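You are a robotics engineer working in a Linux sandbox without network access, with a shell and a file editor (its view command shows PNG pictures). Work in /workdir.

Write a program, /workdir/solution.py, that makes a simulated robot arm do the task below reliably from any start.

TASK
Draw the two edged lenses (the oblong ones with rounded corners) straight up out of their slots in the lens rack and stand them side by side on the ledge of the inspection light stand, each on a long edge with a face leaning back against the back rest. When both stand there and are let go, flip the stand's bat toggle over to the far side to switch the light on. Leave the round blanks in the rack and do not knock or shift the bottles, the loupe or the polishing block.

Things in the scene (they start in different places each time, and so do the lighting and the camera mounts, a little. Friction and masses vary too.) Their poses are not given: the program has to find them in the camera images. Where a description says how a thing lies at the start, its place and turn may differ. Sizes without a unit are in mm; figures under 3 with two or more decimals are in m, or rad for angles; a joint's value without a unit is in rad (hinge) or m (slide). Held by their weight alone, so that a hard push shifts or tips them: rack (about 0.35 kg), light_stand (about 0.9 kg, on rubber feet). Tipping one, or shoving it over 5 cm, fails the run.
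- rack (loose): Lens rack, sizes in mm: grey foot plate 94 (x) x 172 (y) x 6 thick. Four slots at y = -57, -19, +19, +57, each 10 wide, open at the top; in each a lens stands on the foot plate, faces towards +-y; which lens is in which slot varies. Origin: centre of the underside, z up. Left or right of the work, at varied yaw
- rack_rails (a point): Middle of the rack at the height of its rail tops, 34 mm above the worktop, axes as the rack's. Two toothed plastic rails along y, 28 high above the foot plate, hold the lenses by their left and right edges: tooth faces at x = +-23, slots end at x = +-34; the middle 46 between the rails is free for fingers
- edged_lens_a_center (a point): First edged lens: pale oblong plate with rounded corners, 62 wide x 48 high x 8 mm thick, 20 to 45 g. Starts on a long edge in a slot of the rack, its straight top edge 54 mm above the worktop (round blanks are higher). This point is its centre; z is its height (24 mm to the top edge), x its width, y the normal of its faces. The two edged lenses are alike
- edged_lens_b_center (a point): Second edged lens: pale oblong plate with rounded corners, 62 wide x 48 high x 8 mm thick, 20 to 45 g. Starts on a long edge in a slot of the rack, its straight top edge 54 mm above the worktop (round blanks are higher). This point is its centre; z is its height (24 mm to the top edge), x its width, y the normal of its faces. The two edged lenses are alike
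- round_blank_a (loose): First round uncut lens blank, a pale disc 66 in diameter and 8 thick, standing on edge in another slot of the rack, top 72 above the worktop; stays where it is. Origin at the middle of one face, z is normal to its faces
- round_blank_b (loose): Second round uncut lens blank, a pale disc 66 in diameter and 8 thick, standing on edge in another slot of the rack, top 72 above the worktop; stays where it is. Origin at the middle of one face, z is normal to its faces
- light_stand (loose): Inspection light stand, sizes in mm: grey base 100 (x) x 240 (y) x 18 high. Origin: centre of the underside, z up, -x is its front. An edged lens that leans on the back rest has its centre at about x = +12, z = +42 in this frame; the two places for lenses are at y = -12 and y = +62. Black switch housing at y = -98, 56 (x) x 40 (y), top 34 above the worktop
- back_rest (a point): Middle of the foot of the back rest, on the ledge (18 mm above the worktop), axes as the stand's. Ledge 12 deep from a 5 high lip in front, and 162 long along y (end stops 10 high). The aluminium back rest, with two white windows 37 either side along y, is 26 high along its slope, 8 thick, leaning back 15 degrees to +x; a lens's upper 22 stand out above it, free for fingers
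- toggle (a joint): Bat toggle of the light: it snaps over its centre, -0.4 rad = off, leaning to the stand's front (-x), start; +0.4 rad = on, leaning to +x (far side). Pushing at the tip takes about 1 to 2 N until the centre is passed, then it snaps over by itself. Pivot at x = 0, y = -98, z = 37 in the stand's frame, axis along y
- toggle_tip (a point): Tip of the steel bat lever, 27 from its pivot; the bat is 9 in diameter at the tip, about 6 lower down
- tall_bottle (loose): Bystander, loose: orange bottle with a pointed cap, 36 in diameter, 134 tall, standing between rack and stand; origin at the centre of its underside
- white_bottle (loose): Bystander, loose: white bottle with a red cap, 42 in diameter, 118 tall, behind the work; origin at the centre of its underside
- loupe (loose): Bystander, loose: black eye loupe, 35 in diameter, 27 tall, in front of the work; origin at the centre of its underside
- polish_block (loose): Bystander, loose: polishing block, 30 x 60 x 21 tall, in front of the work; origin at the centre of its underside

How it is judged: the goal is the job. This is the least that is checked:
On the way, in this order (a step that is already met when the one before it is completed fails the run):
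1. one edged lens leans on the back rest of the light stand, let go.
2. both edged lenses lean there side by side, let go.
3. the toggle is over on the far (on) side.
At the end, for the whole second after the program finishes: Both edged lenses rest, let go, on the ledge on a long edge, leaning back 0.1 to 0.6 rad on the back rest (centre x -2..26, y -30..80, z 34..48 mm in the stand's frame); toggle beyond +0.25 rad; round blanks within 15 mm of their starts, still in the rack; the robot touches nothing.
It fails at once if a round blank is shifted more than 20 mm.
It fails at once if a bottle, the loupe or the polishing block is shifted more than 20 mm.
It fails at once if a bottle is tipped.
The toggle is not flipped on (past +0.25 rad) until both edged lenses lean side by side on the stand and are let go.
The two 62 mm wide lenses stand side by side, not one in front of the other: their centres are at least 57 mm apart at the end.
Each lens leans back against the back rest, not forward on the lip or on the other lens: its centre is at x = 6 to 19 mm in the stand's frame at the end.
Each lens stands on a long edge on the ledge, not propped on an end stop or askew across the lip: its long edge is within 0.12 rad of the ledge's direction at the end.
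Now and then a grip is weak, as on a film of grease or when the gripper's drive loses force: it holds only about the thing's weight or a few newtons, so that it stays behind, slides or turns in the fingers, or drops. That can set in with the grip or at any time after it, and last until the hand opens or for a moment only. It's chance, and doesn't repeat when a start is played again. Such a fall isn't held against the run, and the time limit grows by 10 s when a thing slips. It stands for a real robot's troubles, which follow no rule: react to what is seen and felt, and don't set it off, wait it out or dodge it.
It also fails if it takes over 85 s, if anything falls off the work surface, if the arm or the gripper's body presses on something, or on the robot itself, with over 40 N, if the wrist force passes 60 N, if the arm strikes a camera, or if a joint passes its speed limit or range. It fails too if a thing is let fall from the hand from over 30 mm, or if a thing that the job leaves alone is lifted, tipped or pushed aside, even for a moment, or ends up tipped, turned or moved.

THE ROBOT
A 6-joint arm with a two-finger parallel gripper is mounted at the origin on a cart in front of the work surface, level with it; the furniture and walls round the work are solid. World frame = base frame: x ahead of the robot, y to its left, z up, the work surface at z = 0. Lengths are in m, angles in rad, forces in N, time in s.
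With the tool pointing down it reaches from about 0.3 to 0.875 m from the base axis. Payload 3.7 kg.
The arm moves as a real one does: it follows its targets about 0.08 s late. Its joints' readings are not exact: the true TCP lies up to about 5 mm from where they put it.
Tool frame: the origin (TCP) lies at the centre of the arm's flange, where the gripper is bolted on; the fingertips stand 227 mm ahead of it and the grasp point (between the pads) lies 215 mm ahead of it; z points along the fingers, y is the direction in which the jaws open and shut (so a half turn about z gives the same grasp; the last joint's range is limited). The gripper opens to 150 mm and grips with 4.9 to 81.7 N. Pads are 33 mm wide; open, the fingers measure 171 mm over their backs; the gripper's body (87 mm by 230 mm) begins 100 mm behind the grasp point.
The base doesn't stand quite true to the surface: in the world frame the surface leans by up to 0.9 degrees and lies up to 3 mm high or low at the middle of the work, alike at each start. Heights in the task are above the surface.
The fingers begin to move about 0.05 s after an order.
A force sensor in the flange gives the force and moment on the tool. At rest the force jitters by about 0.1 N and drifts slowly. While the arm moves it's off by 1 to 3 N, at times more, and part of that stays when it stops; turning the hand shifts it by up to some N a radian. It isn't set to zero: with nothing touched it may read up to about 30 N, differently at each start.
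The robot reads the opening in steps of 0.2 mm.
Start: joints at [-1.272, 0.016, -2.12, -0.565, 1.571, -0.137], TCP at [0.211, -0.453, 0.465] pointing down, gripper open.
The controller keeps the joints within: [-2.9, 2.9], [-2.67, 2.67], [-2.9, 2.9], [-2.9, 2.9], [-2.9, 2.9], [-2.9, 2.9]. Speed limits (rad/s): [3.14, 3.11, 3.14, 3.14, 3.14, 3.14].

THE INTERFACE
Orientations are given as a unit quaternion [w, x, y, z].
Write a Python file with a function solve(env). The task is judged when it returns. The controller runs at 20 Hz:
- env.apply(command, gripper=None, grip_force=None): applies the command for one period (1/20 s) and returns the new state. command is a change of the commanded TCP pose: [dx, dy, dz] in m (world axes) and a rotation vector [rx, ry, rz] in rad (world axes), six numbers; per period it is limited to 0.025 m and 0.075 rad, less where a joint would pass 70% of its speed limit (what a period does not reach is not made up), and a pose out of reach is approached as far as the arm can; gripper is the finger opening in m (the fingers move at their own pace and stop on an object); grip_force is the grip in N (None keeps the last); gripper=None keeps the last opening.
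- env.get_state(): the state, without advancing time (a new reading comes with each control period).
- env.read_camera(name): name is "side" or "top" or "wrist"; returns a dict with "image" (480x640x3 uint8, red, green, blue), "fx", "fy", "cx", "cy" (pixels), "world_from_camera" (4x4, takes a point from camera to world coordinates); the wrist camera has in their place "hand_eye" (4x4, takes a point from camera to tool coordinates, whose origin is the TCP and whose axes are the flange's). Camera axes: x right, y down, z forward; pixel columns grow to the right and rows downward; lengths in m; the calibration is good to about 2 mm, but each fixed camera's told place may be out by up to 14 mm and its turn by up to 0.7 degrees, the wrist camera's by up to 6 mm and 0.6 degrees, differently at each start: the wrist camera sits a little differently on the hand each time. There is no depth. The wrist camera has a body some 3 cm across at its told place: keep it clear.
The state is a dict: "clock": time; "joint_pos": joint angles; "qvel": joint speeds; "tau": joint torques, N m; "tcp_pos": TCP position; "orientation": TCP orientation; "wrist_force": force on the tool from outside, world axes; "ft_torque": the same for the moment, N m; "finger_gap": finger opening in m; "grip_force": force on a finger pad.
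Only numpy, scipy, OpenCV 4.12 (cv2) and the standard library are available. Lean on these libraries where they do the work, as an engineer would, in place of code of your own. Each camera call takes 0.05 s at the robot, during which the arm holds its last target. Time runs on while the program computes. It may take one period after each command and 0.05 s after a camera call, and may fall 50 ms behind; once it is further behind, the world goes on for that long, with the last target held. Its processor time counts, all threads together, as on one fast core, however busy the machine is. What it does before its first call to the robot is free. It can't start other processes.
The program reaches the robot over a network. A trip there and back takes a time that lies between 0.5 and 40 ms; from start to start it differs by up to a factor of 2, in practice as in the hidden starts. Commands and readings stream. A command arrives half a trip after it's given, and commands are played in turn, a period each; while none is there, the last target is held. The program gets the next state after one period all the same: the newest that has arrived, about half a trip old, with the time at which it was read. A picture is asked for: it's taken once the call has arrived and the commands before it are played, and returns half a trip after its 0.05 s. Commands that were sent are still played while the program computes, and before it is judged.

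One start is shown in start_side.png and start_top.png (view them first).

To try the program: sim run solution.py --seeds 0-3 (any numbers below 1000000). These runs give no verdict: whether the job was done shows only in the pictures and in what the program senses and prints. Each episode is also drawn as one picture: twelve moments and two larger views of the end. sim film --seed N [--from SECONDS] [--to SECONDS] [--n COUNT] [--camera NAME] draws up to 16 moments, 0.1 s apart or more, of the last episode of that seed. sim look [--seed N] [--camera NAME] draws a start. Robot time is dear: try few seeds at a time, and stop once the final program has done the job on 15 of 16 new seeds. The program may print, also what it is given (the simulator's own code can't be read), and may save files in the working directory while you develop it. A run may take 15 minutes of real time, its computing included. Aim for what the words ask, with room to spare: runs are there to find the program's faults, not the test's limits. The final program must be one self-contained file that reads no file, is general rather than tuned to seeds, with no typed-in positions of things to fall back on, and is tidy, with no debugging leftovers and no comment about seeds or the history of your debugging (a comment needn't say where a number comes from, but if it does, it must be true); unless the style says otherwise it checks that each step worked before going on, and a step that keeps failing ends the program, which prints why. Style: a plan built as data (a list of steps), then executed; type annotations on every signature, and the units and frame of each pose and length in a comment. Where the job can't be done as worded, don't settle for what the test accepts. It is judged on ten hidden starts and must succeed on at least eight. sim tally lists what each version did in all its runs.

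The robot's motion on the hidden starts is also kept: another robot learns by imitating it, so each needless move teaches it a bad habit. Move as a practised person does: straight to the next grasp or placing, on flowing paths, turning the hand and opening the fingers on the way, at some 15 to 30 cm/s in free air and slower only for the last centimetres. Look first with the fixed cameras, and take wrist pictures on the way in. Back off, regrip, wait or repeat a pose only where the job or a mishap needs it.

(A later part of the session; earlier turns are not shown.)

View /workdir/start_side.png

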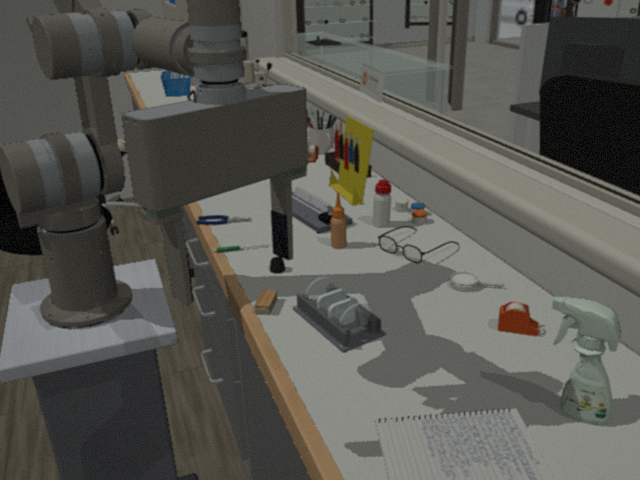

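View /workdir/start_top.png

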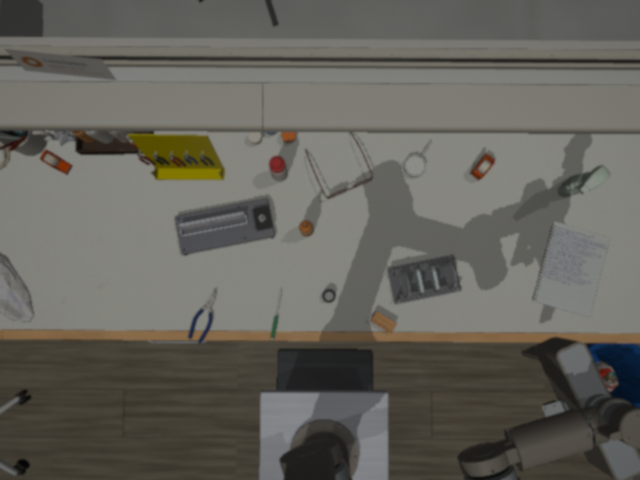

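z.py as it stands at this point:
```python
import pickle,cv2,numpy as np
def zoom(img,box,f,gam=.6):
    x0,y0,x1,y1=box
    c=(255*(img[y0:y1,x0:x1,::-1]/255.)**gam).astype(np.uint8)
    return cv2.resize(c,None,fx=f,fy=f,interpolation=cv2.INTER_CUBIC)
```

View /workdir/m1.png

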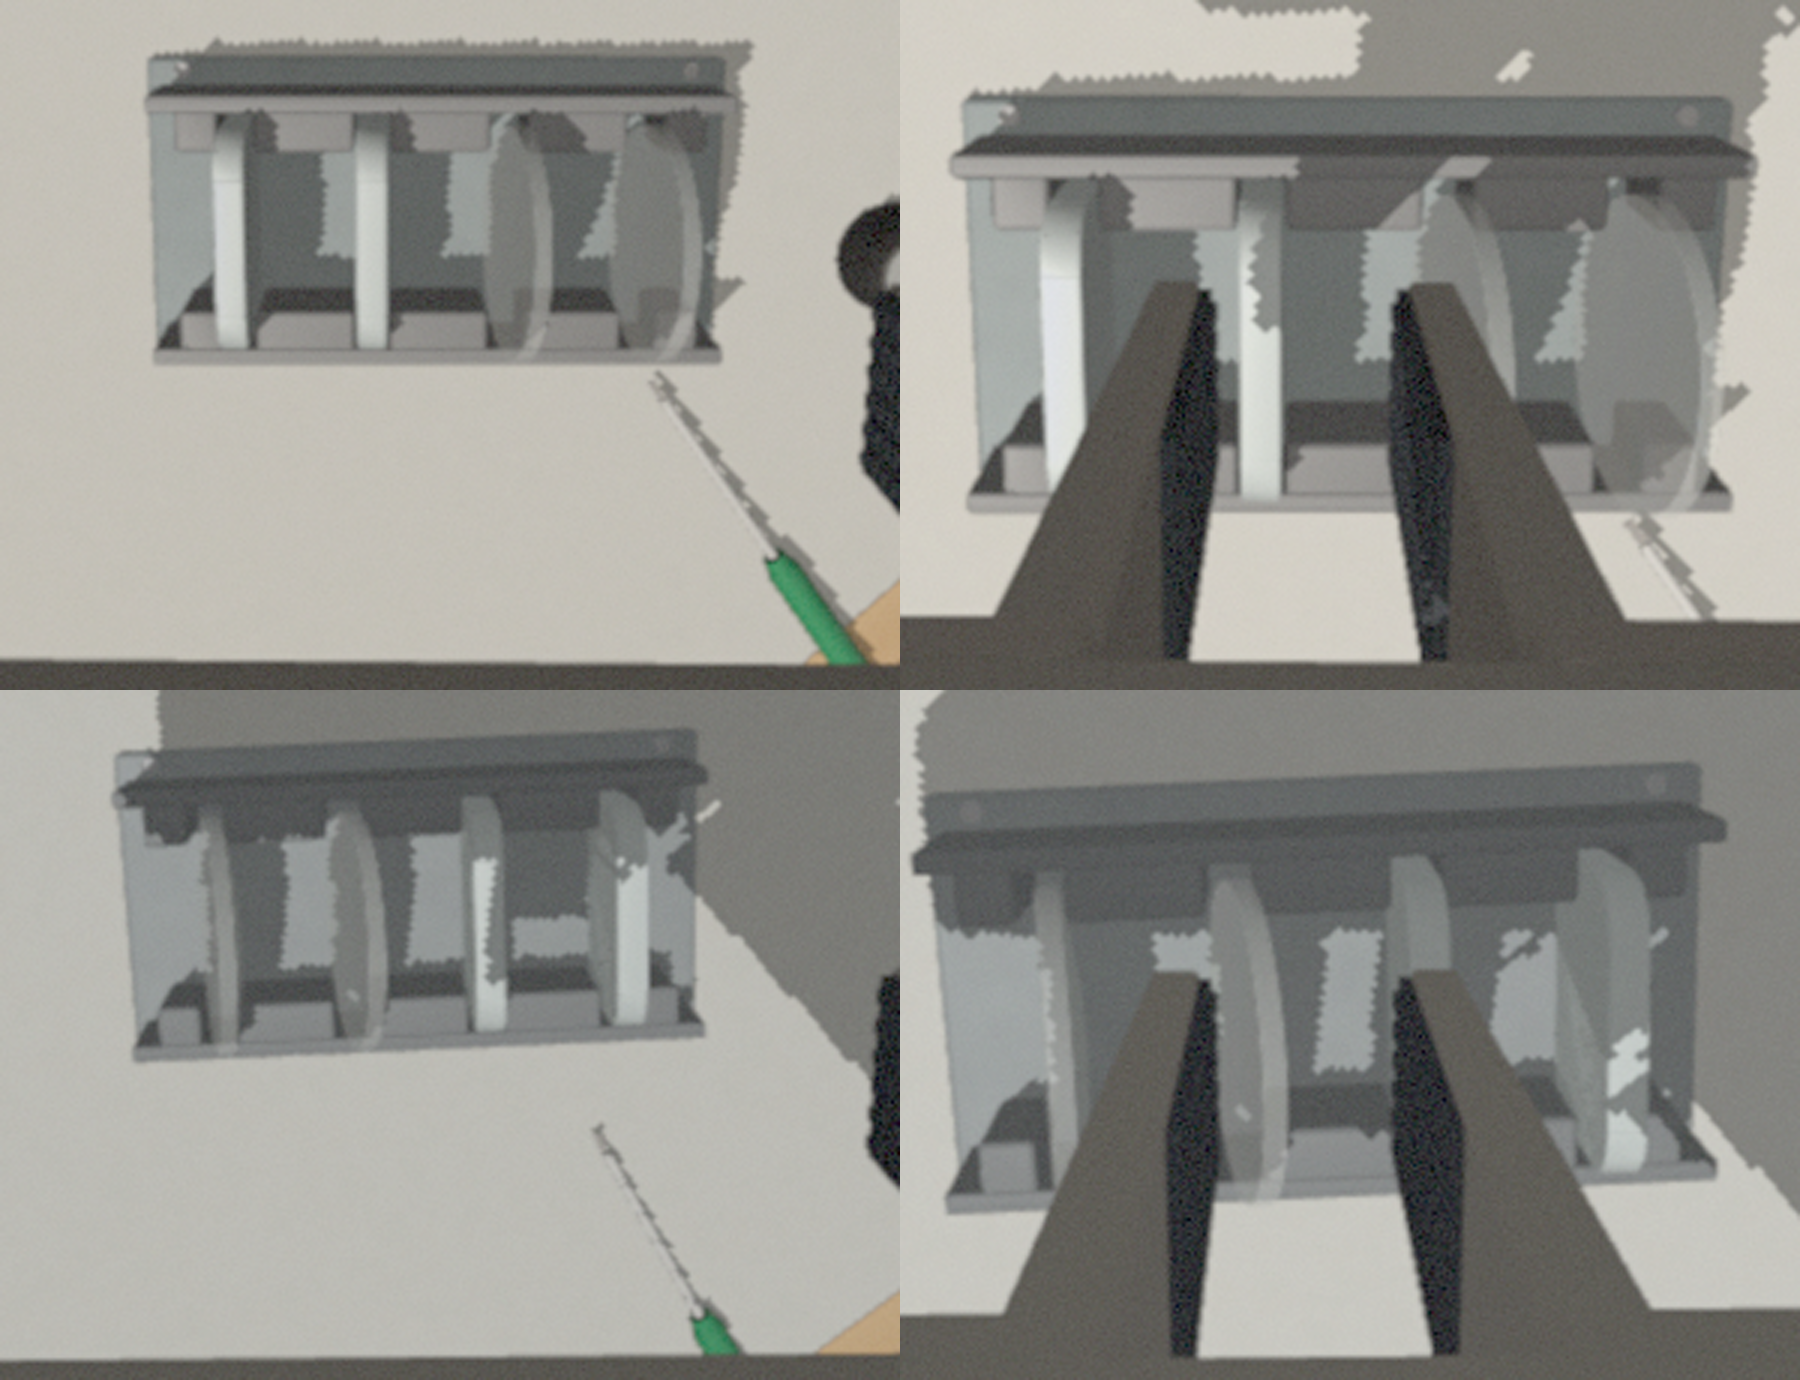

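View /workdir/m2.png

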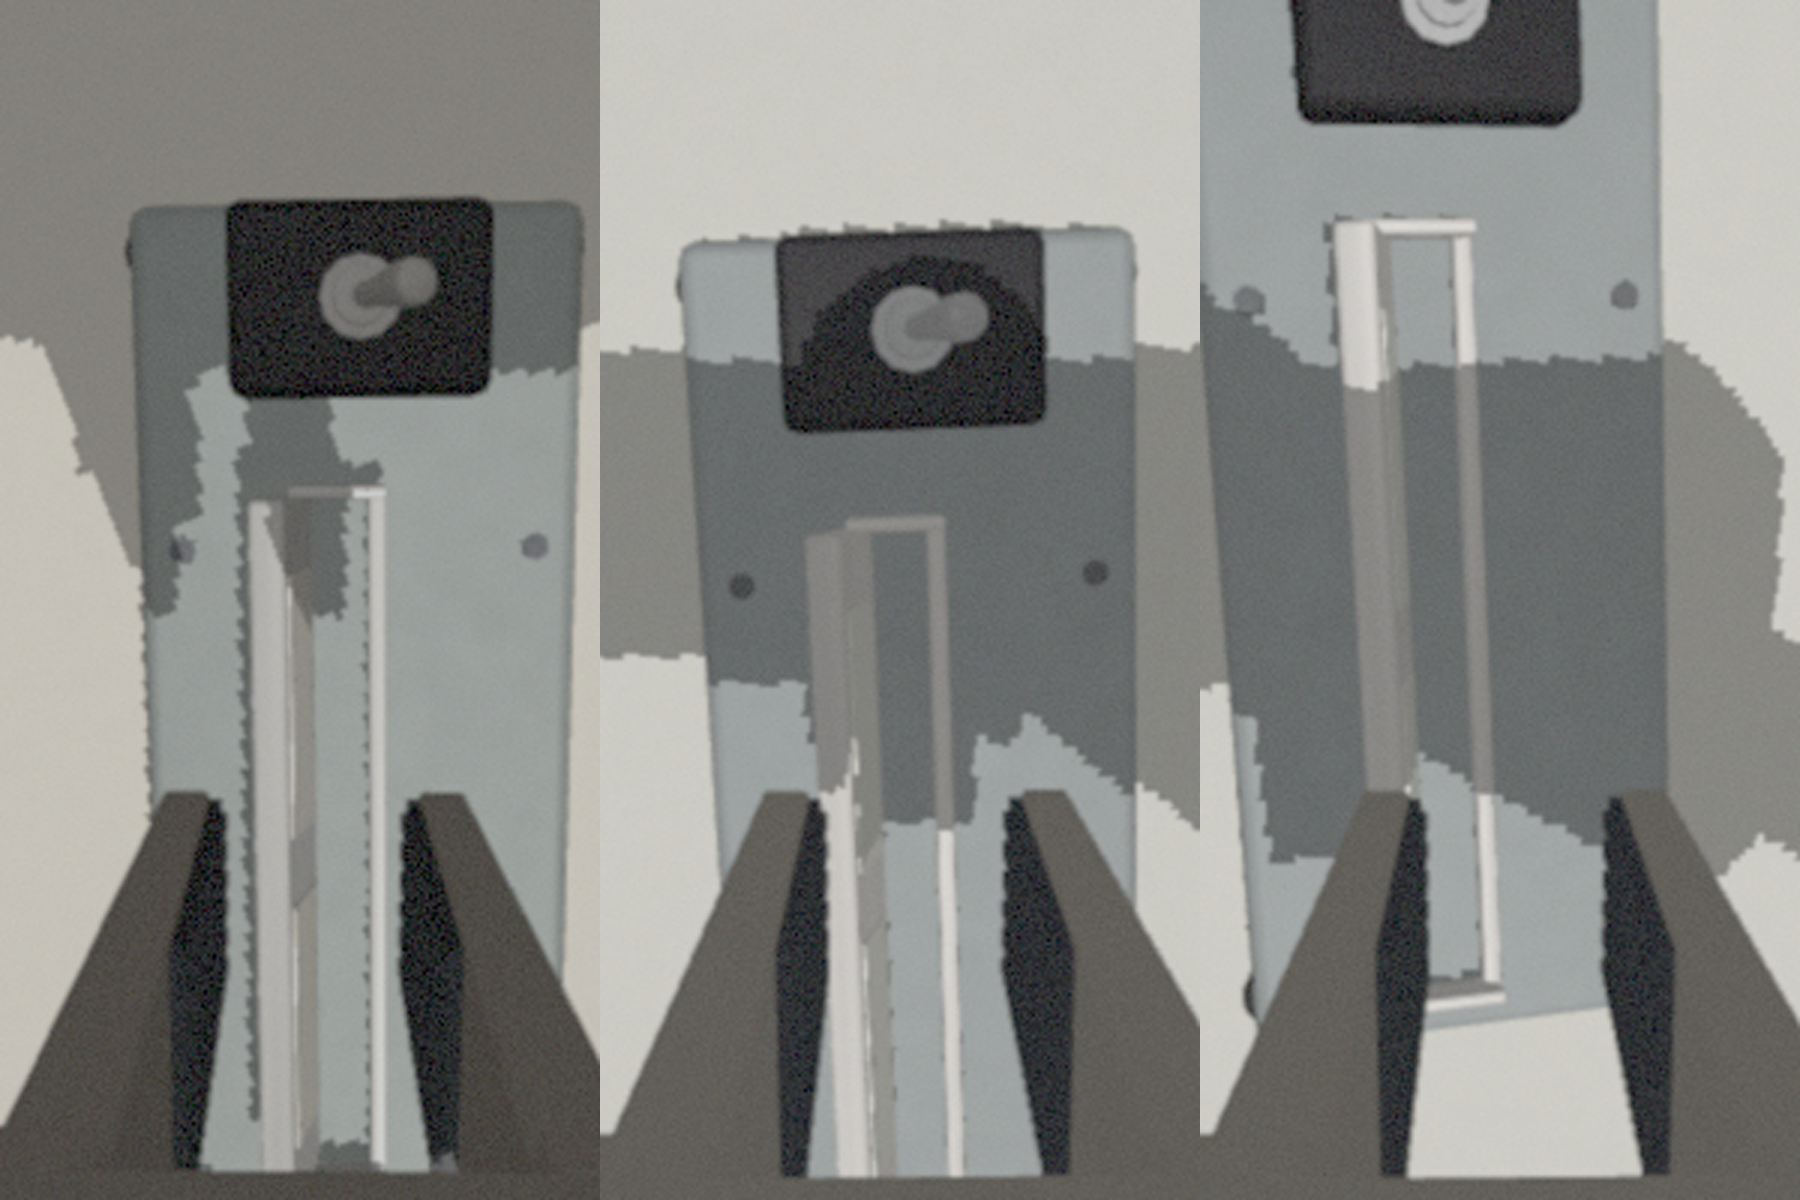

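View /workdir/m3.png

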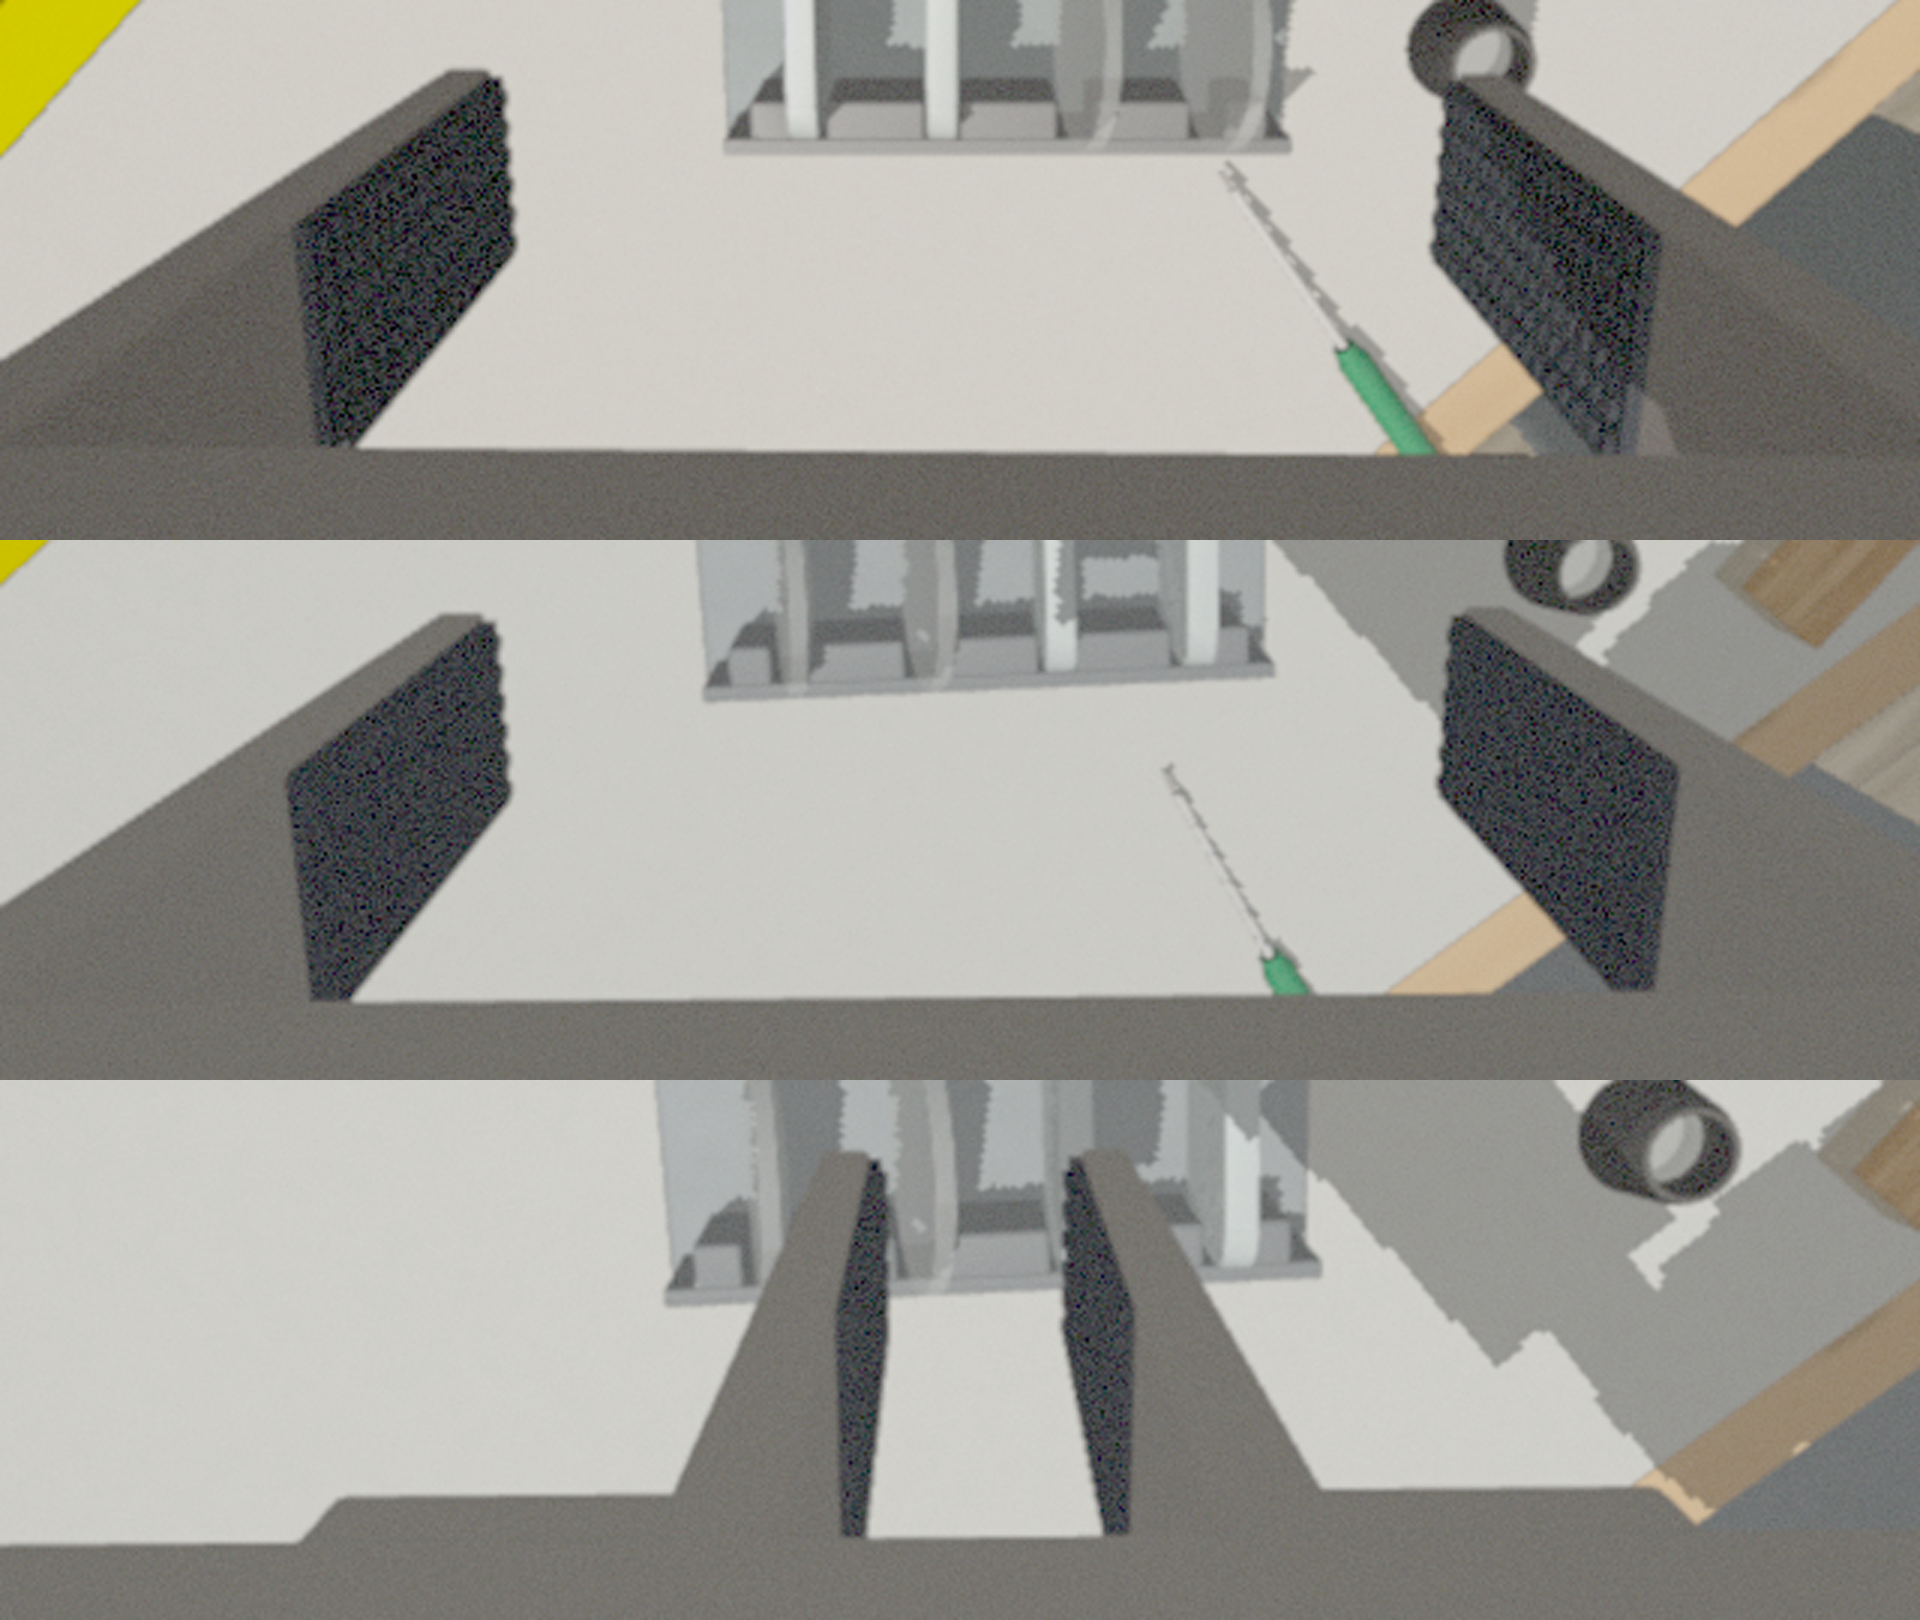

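```bash
cd /workdir; cat > vis.py <<'E'
import numpy as np, cv2, itertools
from scipy.spatial.transform import Rotation as Ro
inv=np.linalg.inv
def pose(p=(0,0,0),rv=(0,0,0)):
    T=np.eye(4);T[:3,:3]=cv2.Rodrigues(np.array(rv,float))[0];T[:3,3]=p;return T
def tw(T): return np.r_[T[:3,3],Ro.from_matrix(T[:3,:3]).as_rotvec()]
def mv(T,P): return P@T[:3,:3].T+T[:3,3]
def box(x,y,z,F=np.eye(4)):
    b=np.sort(np.array([x,y,z],float),1)/1000
    T=np.diag([*(b[:,1]-b[:,0])/2,1]);T[:3,3]=b.mean(1);return F@T
def tcp(s):
    T=np.eye(4);T[:3,:3]=Ro.from_quat(s['orientation'],scalar_first=True).as_matrix();T[:3,3]=s['tcp_pos'];return T
def Kof(c): return np.array([[c['fx'],0,c['cx']],[0,c['fy'],c['cy']],[0,0,1]])
def proj(K,P):
    q=P@K.T;return q[...,:2]/q[...,2:]
def silhouette(B,eye,step=.003):
    c=mv(inv(B),eye);out=[]
    for k in range(3):
        i,j=(k+1)%3,(k+2)%3
        for si,sj in itertools.product((-1,1),repeat=2):
            if (si*c[i]>1)==(sj*c[j]>1): continue
            L=2*np.linalg.norm(B[:3,k]);n=int((L-.003)/step)
            if n<1: continue
            P=np.zeros((n,3));P[:,i]=si;P[:,j]=sj;P[:,k]=(np.arange(n)-(n-1)/2)*2*step/L
            P=mv(B,P);t=B[:3,k]*2/L
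            nrm=np.cross(t,P[0]-eye);nrm*=np.sign(nrm@(P[0]-B[:3,3]))/np.linalg.norm(nrm)
            out.append((P,nrm,'xyz'[k]+'|'+'xyz'[i]+'-+'[si>0]+'xyz'[j]+'-+'[sj>0]))
    return out
def hidden(P,eye,boxes):
    h=np.zeros(len(P),bool)
    for B in boxes:
        I=inv(B);p=mv(I,P);d=mv(I,eye)-p+1e-12
        a,b=(-1-p)/d,(1-p)/d
        lo,hi=np.minimum(a,b).max(1),np.maximum(a,b).min(1)
        h|=(hi>np.maximum(lo,0)+.002)&(lo<1)
    return h
def contour(model,T,occ=()):
    """model: list of (name,box,shade); T: cam<-obj"""
    eye=inv(T)[:3,3];P=[];N=[];S=[];L=[]
    for name,B,sh in model:
        if sh is None: continue
        for p,n,l in silhouette(B,eye):
            P.append(p);N.append(np.tile(n,(len(p),1)));S+= [sh]*len(p);L+=[name+':'+l]*len(p)
    P=np.vstack(P);N=np.vstack(N);S=np.array(S);L=np.array(L)
    k=~hidden(P+N*.0012,eye,[m[1] for m in model]+list(occ)) if 0 else ~hidden(P+(eye-P)*.002,eye,[m[1] for m in model]+list(occ))
    return P[k],N[k],S[k],L[k]
def measure(g,K,T,P,N,S,r):
    Pc=mv(T,P);u=proj(K,Pc);nc=N@T[:3,:3].T
    n=nc[:,:2]/np.linalg.norm(nc[:,:2],axis=1,keepdims=True);t=n[:,::-1]*[1,-1]
    o=np.arange(-r-1,r+1.01,.5)
    prof=0
    for a in (-2,0,2):
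        m=((u+a*t)[:,None]+o[None,:,None]*n[:,None]).astype(np.float32)
        prof=prof+cv2.remap(g,m,None,cv2.INTER_LINEAR,borderMode=cv2.BORDER_REPLICATE)/3
    d=prof[:,2:]-prof[:,:-2];d=np.where(S[:,None]==0,abs(d),-S[:,None]*d);o=o[1:-1]
    c=d[:,1:-1];pk=(c>=d[:,:-2])&(c>d[:,2:])&(c>1.5)
    sc=pk*np.minimum(c/(prof[:,2:-2]+10),.12)*np.exp(-.5*(o[1:-1]/(.7*r))**2)
    i=sc.argmax(1)+1;R=np.arange(len(P))
    a,b,c=d[R,i-1],d[R,i],d[R,i+1]
    off=o[i]+.25*(a-c)/np.minimum(a-2*b+c,-1e-6)
    ok=(sc.max(1)>0)&(u>3).all(1)&(u<[636,476]).all(1)
    return u+off[:,None]*n,n,ok*np.minimum(b/5,1)
def jac(K,T,P,n):
    Pc=mv(T,P);z=Pc[:,2:]
    a=np.c_[n*K[0,0]/z,-(n*Pc[:,:2]).sum(1,keepdims=True)*K[0,0]/z**2]@T[:3,:3]
    return np.c_[a,np.cross(P,a)]
def fit(g,K,T0,model,occ,sig,radii=(6,4,2.5,2)):
    T=T0.copy();W=np.diag(1/np.array(sig)**2)
    for r in radii:
        P,N,S,L=contour(model,T,[inv(T)@o for o in occ])
        q,n,w=measure(g,K,T,P,N,S,r)
        for it in range(3):
            e=((q-proj(K,mv(T,P)))*n).sum(1);J=jac(K,T,P,n)
            ww=w/(1+(e/(r/4))**2)
            H=J.T@(J*ww[:,None])+W
            d=np.linalg.solve(H,J.T@(ww*e)-W@tw(inv(T0)@T));T=T@pose(d[:3],d[3:])
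    e=((q-proj(K,mv(T,P)))*n).sum(1)
    return T,dict(P=P,N=N,q=q,n=n,w=w,e=e,L=L,H=H)
def search(g,K,T,model,occ,R):
    P,N,S,L=contour(model,T,[inv(T)@o for o in occ])
    lg=np.log(cv2.GaussianBlur(g,(0,0),1.2)+10)
    gx,gy=[cv2.copyMakeBorder(cv2.Sobel(lg,-1,a,1-a)/8,R,R,R,R,cv2.BORDER_CONSTANT) for a in (1,0)]
    u=np.round(proj(K,mv(T,P))).astype(int);n=(N@T[:3,:3].T)[:,:2];acc=0
    for (x,y),(a,b),s in zip(u,n,S):
        if 0<=x<640 and 0<=y<480:
            d=a*gx[y:y+2*R+1,x:x+2*R+1]+b*gy[y:y+2*R+1,x:x+2*R+1]
            acc=acc+np.clip(-s*d if s else abs(d),0,.04)
    y,x=np.unravel_index(acc.argmax(),acc.shape)
    return pose([(x-R)*T[2,3]/K[0,0],(y-R)*T[2,3]/K[0,0],0])@T
def gray(c): return cv2.GaussianBlur(cv2.cvtColor(c['image'],cv2.COLOR_RGB2GRAY).astype(np.float32),(0,0),.6)
def draw(img,K,T,info,bx,f,gam=.6):
    from z import zoom
    o=zoom(img,bx,f,gam);u=proj(K,mv(T,info['P']))
    for a,b,w,e in zip(u,info['q'],info['w'],info['e']):
        p=lambda v:tuple(np.round(((v-bx[:2])+.5)*f-.5).astype(int).tolist())
        cv2.circle(o,p(a),1,(0,255,0) if w>0 and abs(e)<.7 else (0,0,255),-1)
    return o
E
cat > mod.py <<'E'
from vis import *
def hand(gap):
    h=gap*500;m=[]
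    for s in (-1,1):
        m+=[('fin%+d'%s,box((-17,17),(s*(h+4),s*(h+10.5)),(115,227)),-1),
            ('pad%+d'%s,box((-16.5,16.5),(s*h,s*(h+4)),(160,227)),-1)]
    return m+[('body',box((-40,13),(-115,115),(40,115)),-1)]
RACK=[('plate',box((-47,47),(-86,86),(0,6)),-1)]
for s in (-1,1):
    RACK+=[('wall%+d'%s,box((s*34,s*38),(-86,86),(6,34)),0)]
    for a,b in ((-74,-62),(-52,-24),(-14,14),(24,52),(62,74)):
        RACK+=[('tooth%+d'%s,box((s*23,s*34),(a,b),(6,34)),0)]
REST=pose([.010,.025,.018],[0,np.radians(15),0])
STAND=[('base',box((-50,50),(-120,120),(0,18)),-1),('house',box((-28,28),(-118,-78),(18,34)),-1),
 ('lip',box((-5,-2),(-56,106),(18,23)),1),('stopA',box((-5,15),(-59,-56),(18,28)),1),('stopB',box((-5,15),(106,109),(18,28)),1),
 ('rest',box((0,8),(-81,81),(0,26),REST),1)]
E
cat > t1.py <<'E'
from mod import *
import pickle
np.set_printoptions(precision=2,suppress=True,linewidth=170)
rows=[]
for n in (475,537):
    D=pickle.load(open(f'data/p1_{n}.pkl','rb'));row=[]
    for i in (1,2,7):
        s=D['shots'][i];c=s['cam'];K=Kof(c);g=gray(c)
        T0=inv(c['hand_eye'])
        T,info=fit(g,K,T0,hand(s['b']['finger_gap']),[],[.003]*3+[.005]*3,(8,6,4,3,2))
        print(n,i,s['b']['finger_gap'],tw(inv(T0)@T)*1000)
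        if i<7: rows.append(draw(c['image'],K,T,info,(0,250,640,410),3,.45))
cv2.imwrite('m.png',np.vstack(rows))
E
python3 t1.py
```

View /workdir/m.png

```text
475 1 0.149919 [ 1.25 -0.93 -1.47 -5.4  -5.97  4.89]
475 2 0.027965999999999998 [-0.88 -0.25  1.99 -4.12 -5.31  3.97]
475 7 0.007965 [-1.38 -0.04  2.69 -3.18 -4.7   5.18]
537 1 0.149919 [-1.83  0.89  0.57  1.23  7.27 -7.81]
537 2 0.027965999999999998 [-0.11  1.85 -0.59  3.3  -2.69 -4.92]
537 7 0.007965 [ -2.13  -0.84   3.37  -9.4   -6.16 -13.3 ]
```

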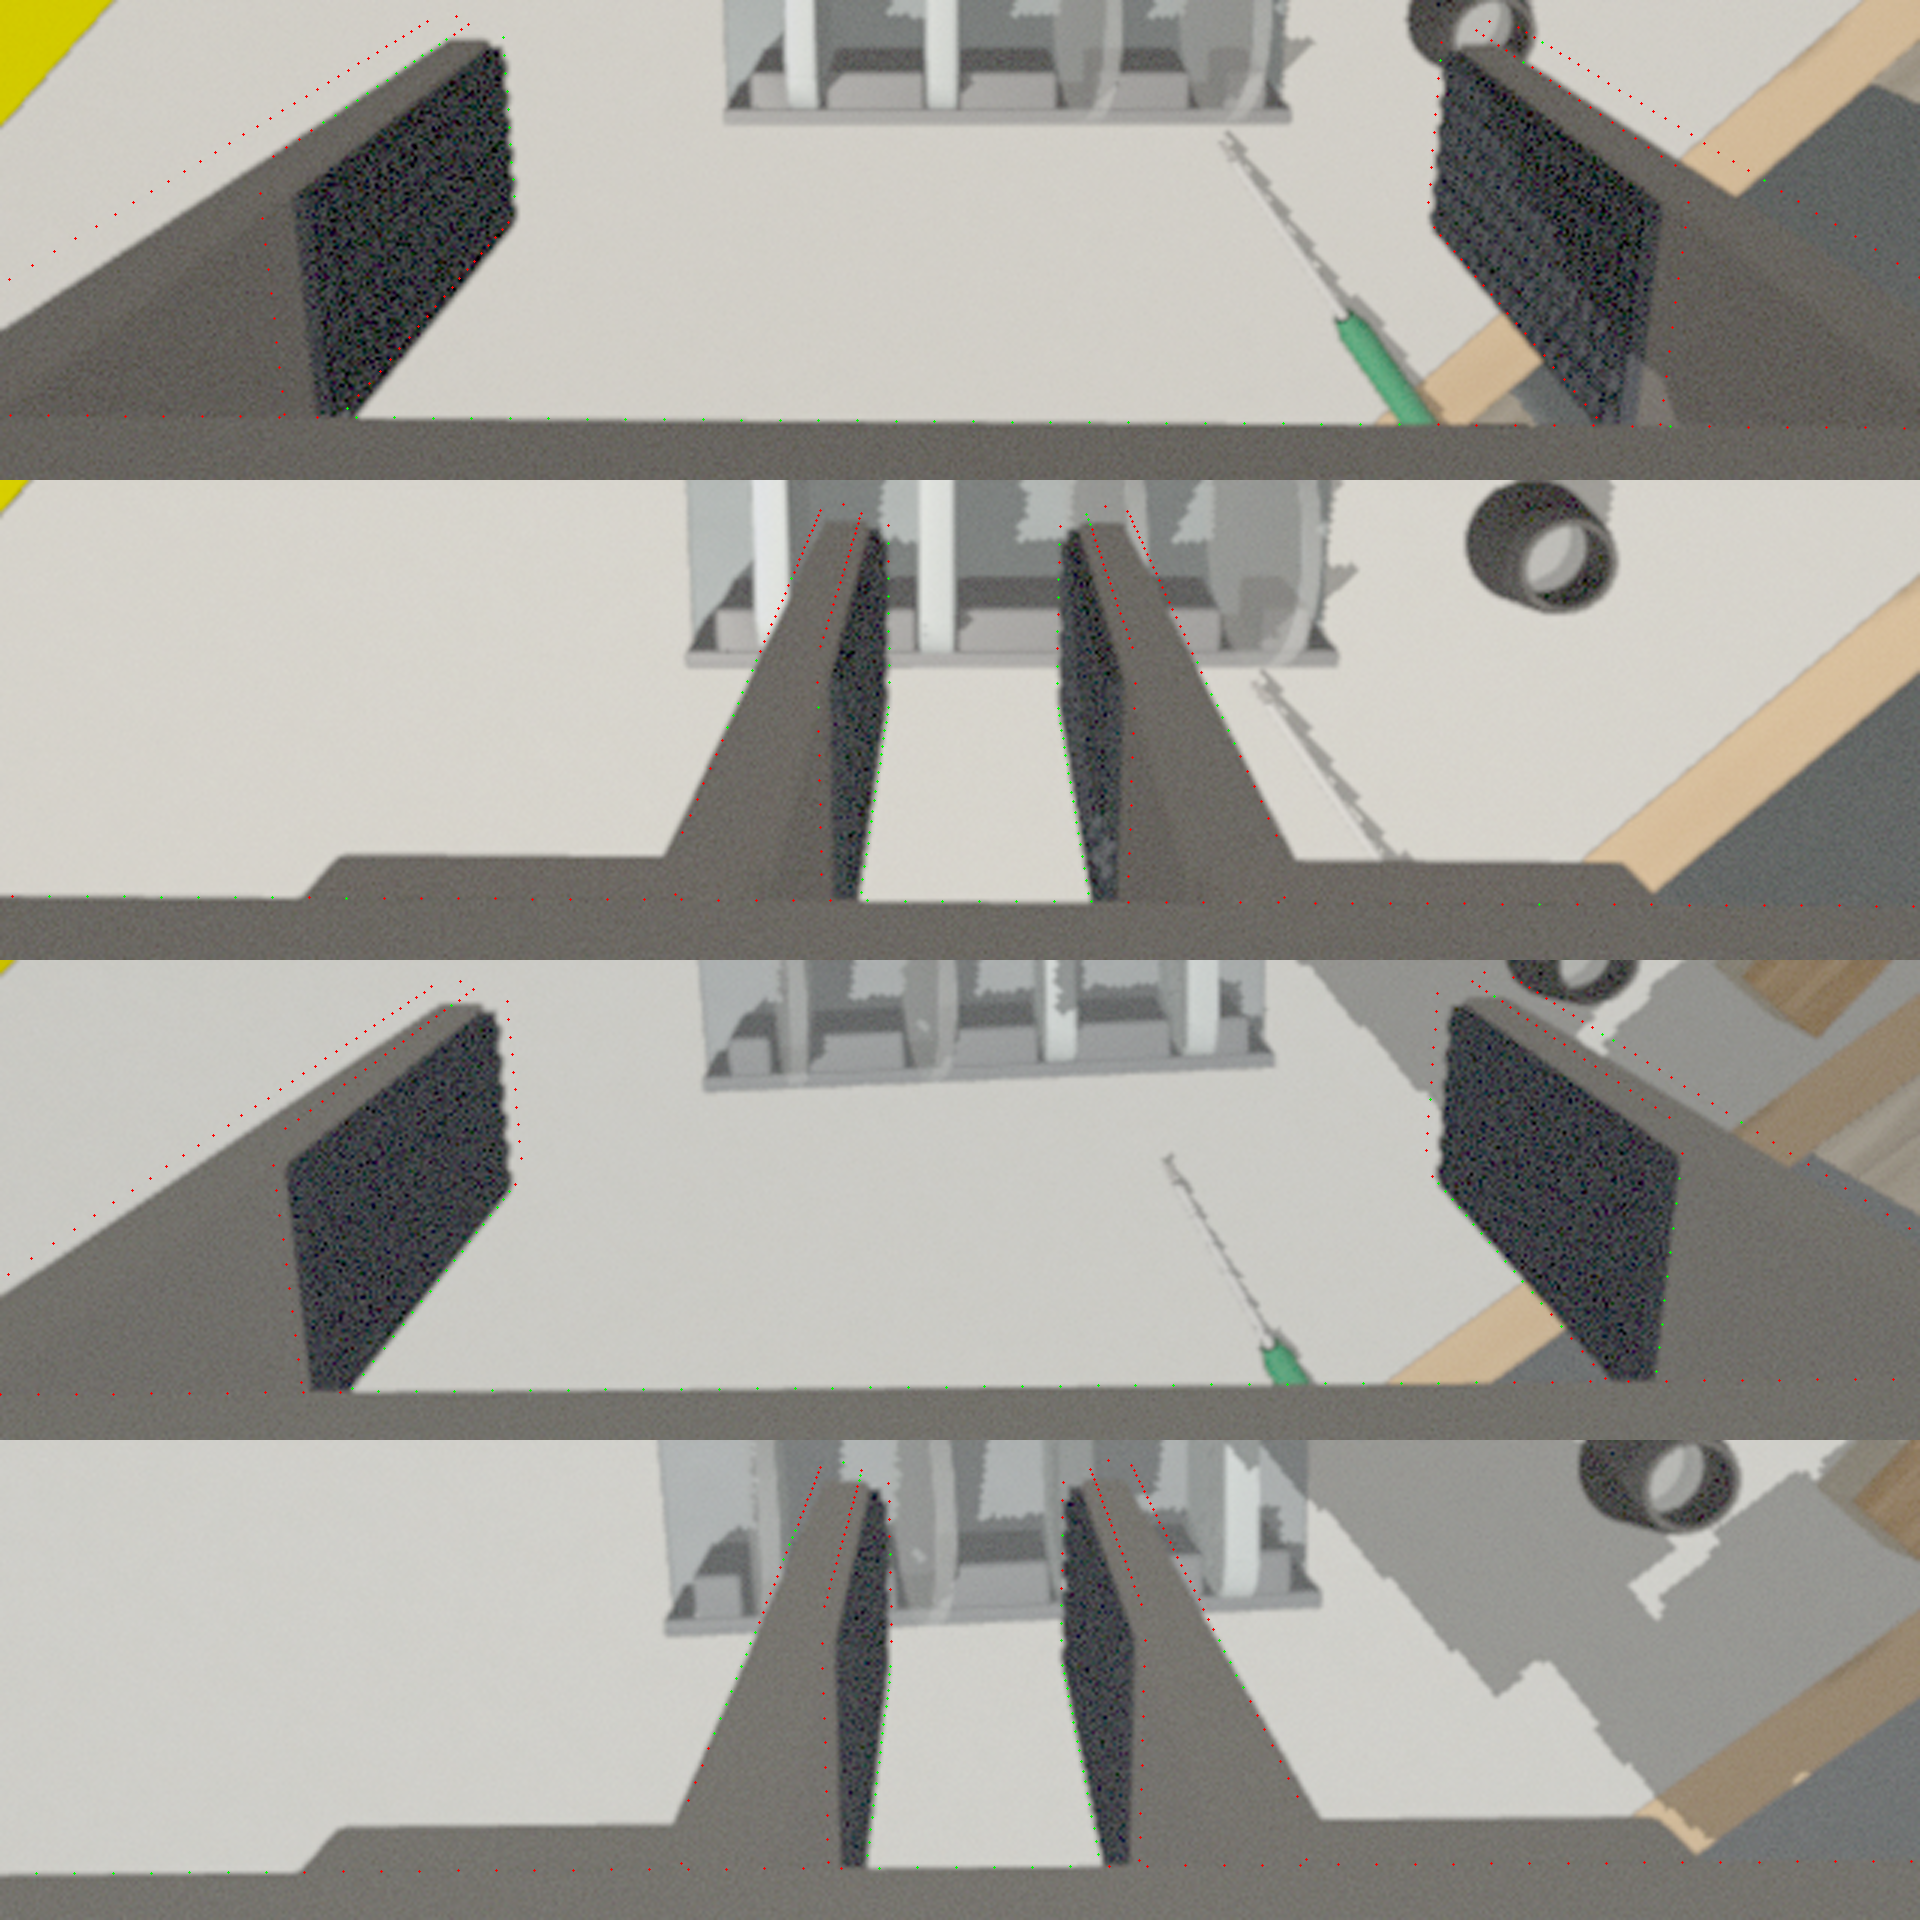

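```bash
cd /workdir; cat > t2.py <<'E'
from vis import *
import pickle
from scipy.optimize import least_squares
np.set_printoptions(precision=2,suppress=True,linewidth=170)
D=pickle.load(open(f'data/p1_475.pkl','rb'));c=D['shots'][1]['cam'];K=Kof(c);T0=inv(c['hand_eye'])
obs={'tipout':[(150,-1,449,42),(28,-1,825,42),(28,1,1122,43)],'tipin':[(150,-1,487,42),(28,-1,866,42),(28,1,1082,43)],
'padtop':[(150,-1,501,50),(28,-1,880,50),(28,1,1069,51),(150,1,1447,55)],'padfar':[(150,-1,516,213),(150,1,1432,225),(28,-1,889,217),(28,1,1059,219)],
'padroot':[(150,-1,296,195),(150,1,1661,210),(28,-1,830,200),(28,1,1123,203)]}
def res(x):
    T=T0@pose(x[:3]/1000,x[3:6]/1000);r=[x[:3]*2,x[3:6]/5]
    for k,(n,o) in enumerate(obs.items()):
        p=x[6+3*k:9+3*k]
        for g,s,u,v in o:
            r.append(proj(K,mv(T,np.array([p[0],s*(g/2+p[1]),p[2]])/1000))-[(u+.5)/3-.5,(v+.5)/3-.5+250])
    return np.concatenate(r)
r=least_squares(res,np.r_[np.zeros(6),[15,5,227]*5]);print(r.x.reshape(-1,3),r.fun)
E
python3 t2.py; for s in 3 4 5 6 7 8 9 10 11 12 13 14; do sim look --seed $s --camera wrist; done | tr '\n' ' '
```

```text
[[  0.    -0.08   0.  ]
 [ -3.76   0.     6.74]
 [ 12.1   10.02 228.01]
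 [ 12.49   3.35 226.64]
 [ 11.03   1.23 227.05]
 [-16.48  -0.11 224.17]
 [ 11.63   2.67 162.56]] [ 0.   -0.17  0.   -0.75  0.    1.35  0.02 -0.69  0.26  0.17  0.27  0.52  0.01 -0.63  0.11  0.24  0.12  0.39  0.23 -0.58 -0.08  0.28 -0.08  0.38  0.22 -0.09 -0.22  0.74
 -0.18 -1.07 -0.32  0.3  -0.34  0.03 -0.17  0.71 -0.16 -1.04  0.22  0.32  0.22  0.01]
picture: /workdir/pics/look_17.png picture: /workdir/pics/look_18.png picture: /workdir/pics/look_19.png picture: /workdir/pics/look_20.png picture: /workdir/pics/look_21.png picture: /workdir/pics/look_22.png picture: /workdir/pics/look_23.png picture: /workdir/pics/look_24.png picture: /workdir/pics/look_25.png picture: /workdir/pics/look_26.png picture: /workdir/pics/look_27.png picture: /workdir/pics/look_28.png
```

```bash
cd /workdir; cat > t3.py <<'E'
from vis import *
import pickle
from scipy.optimize import least_squares
np.set_printoptions(precision=2,suppress=True,linewidth=170)
sets=[]
for n in (475,537):
    D=pickle.load(open(f'data/p1_{n}.pkl','rb'));c=D['shots'][1]['cam'];K=Kof(c);T0=inv(c['hand_eye'])
    sets.append([(gray(s['cam']),s['b']['finger_gap']*500,s['cam']['image']) for s in D['shots'] if s['tag']!='mv' and s['tag']!='toggle'])
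for i in [4]+list(range(17,29)):
    im=cv2.imread(f'pics/look_{i}.png')[...,::-1].copy();sets.append([(gray({'image':im}),74.96,im)])
names='x1a y1a x1b y1b zt y3 z3 x4 y4 x5 y5 z6 xb x4b'.split()
g0=np.array([12.3,10,12.3,10.5,227,.3,224.5,-16.5,0,11.6,2.7,162.5,13,-16.5])
def lines(g,h):
    x1a,y1a,x1b,y1b,zt,y3,z3,x4,y4,x5,y5,z6,xb,x4b=g;out=[]
    for s in (-1,1):
        l=[((x1a,h+y1a,225),(x1b,h+y1b,125),(0,1,0),30),((x1a,h+4.5,zt),(x1a,h+9,zt),(1,0,0),4),((9,h+y3,z3),(-14,h+y3,z3),(0,-1,0),12),
           ((x4,h+y4,222),(x4b,h+y4,172),(0,-1,0),20),((x5,h+y5,222),(x5,h+y5,166),(0,1,0),12),((9,h+y5,z6),(-12,h+y5,z6),(0,1,0),8),((xb,1,115),(xb,max(h-25,2),115),(1,0,0),12)]
        for k,(a,b,o,n) in enumerate(l):
            f=np.array([1,s,1]);P=np.linspace(a,b,n)*f/1000;eye=np.array([.07,0,.02])
            N=np.cross(P[-1]-P[0],P[0]-eye);N*=np.sign(N@(o*f))/np.linalg.norm(N)
            out.append((P,np.tile(N,(n,1)),np.full(n,k)))
    return [np.concatenate(a) for a in zip(*out)]
x=np.r_[g0,np.zeros(6*len(sets))];G=len(g0)
for r in (9,6,4,2.5,2):
    M=[]
    for k,S in enumerate(sets):
        T=T0@pose(*(x[G+6*k:G+6*k+6].reshape(2,3)/1000))
        for g,h,_ in S:
            P,N,L=lines(x[:G],h);q,n,w=measure(g,K,T,P,N,-np.ones(len(P)),r);M.append((k,h,q,n,w,L))
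    def res(x,raw=False):
        R=[]
        for k,h,q,n,w,L in M:
            T=T0@pose(*(x[G+6*k:G+6*k+6].reshape(2,3)/1000))
            e=((q-proj(K,mv(T,lines(x[:G],h)[0])))*n).sum(1);R.append(e*np.sqrt(w))
        if raw: return R
        return np.concatenate(R+[(x[G:].reshape(-1,6)/[6,6,6,10,10,10]).ravel(),(x[:G]-g0)/10,[(x[4]-227)*3]])
    x=least_squares(res,x,loss='cauchy',f_scale=r/4,max_nfev=6).x
print(dict(zip(names,x[:G].round(2).tolist())))
E=[tw(T0@T0.T*0+pose(*(v.reshape(2,3)/1000)))*1000 for v in x[G:].reshape(-1,6)]
E=np.array([np.r_[(inv(pose(*(v.reshape(2,3)/1000)))@inv(T0))[:3,3]*1000-inv(T0)[:3,3]*1000,-v[3:]] for v in x[G:].reshape(-1,6)])
print(E,E.mean(0),E.std(0))
R=res(x,True)
for h in (74,13,3):
    e=np.concatenate([r for r,m in zip(R,M) if abs(m[1]-h)<2]);L=np.concatenate([m[5] for m in M if abs(m[1]-h)<2])
    print(h,[(k,round(np.median(e[(L==k)&(e!=0)]),2).item(),round(np.median(abs(e[(L==k)&(e!=0)])),2).item(),round(np.mean(e[L==k]!=0),1).item()) for k in range(7)])
E
time python3 t3.py
```

```text
{'x1a': 12.36, 'y1a': 10.07, 'x1b': 12.37, 'y1b': 12.47, 'zt': 228.14, 'y3': 0.01, 'z3': 225.26, 'x4': -17.98, 'y4': 0.02, 'x5': 11.76, 'y5': 2.71, 'z6': 162.3, 'xb': 12.71, 'x4b': -18.06}
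[[-0.38 -0.23  0.36  4.04  0.92 -5.01]
 [-1.62 -2.39  2.9  -8.08  2.34  3.03]
 [ 0.65 -0.79 -0.03 -1.98  0.48 -0.01]
 [ 1.6   0.06  2.33  0.4  -1.34 -0.81]
 [ 0.44 -0.48 -1.71 -2.18 -2.51  1.06]
 [ 0.75 -0.98 -0.96  0.09  0.24  0.68]
 [-0.38  1.52 -1.54  0.51  0.62 -1.84]
 [ 0.73 -0.99 -2.   -2.57 -0.33  0.28]
 [ 0.04  0.18 -0.98 -1.92  0.07  2.18]
 [-0.26  0.19 -0.72  2.12 -0.12 -0.64]
 [ 1.44 -0.86  0.07 -2.45  0.77  1.12]
 [-0.62 -0.4  -1.19  7.53  4.05 -1.68]
 [-0.53  0.14  0.04  2.29 -0.19 -5.78]
 [-0.38 -0.09 -0.88  1.31 -1.67 -4.67]
 [ 1.32 -1.18  2.21 -2.47  0.98  0.54]] [ 0.19 -0.42 -0.14 -0.22  0.29 -0.77] [0.87 0.84 1.47 3.47 1.52 2.53]
74 [(0, -0.0, 0.18, 0.6), (1, 0.09, 0.5, 0.7), (2, 0.01, 0.31, 0.7), (3, -0.0, 0.08, 0.4), (4, -0.01, 0.27, 0.6), (5, -0.03, 0.18, 0.7), (6, -0.01, 0.18, 0.3)]
13 [(0, -0.02, 0.1, 1.0), (1, -0.02, 0.07, 1.0), (2, -0.04, 0.11, 1.0), (3, -0.09, 0.09, 1.0), (4, -0.0, 0.09, 1.0), (5, -0.02, 0.11, 1.0), (6, -0.02, 0.15, 1.0)]
3 [(0, 0.04, 0.06, 1.0), (1, 0.02, 0.09, 0.9), (2, 0.09, 0.21, 1.0), (3, 0.17, 0.18, 1.0), (4, 0.02, 0.09, 1.0), (5, -0.05, 0.1, 1.0), (6, -0.01, 0.26, 0.9)]

real	0m25.872s
user	0m35.195s
sys	0m0.104s
```

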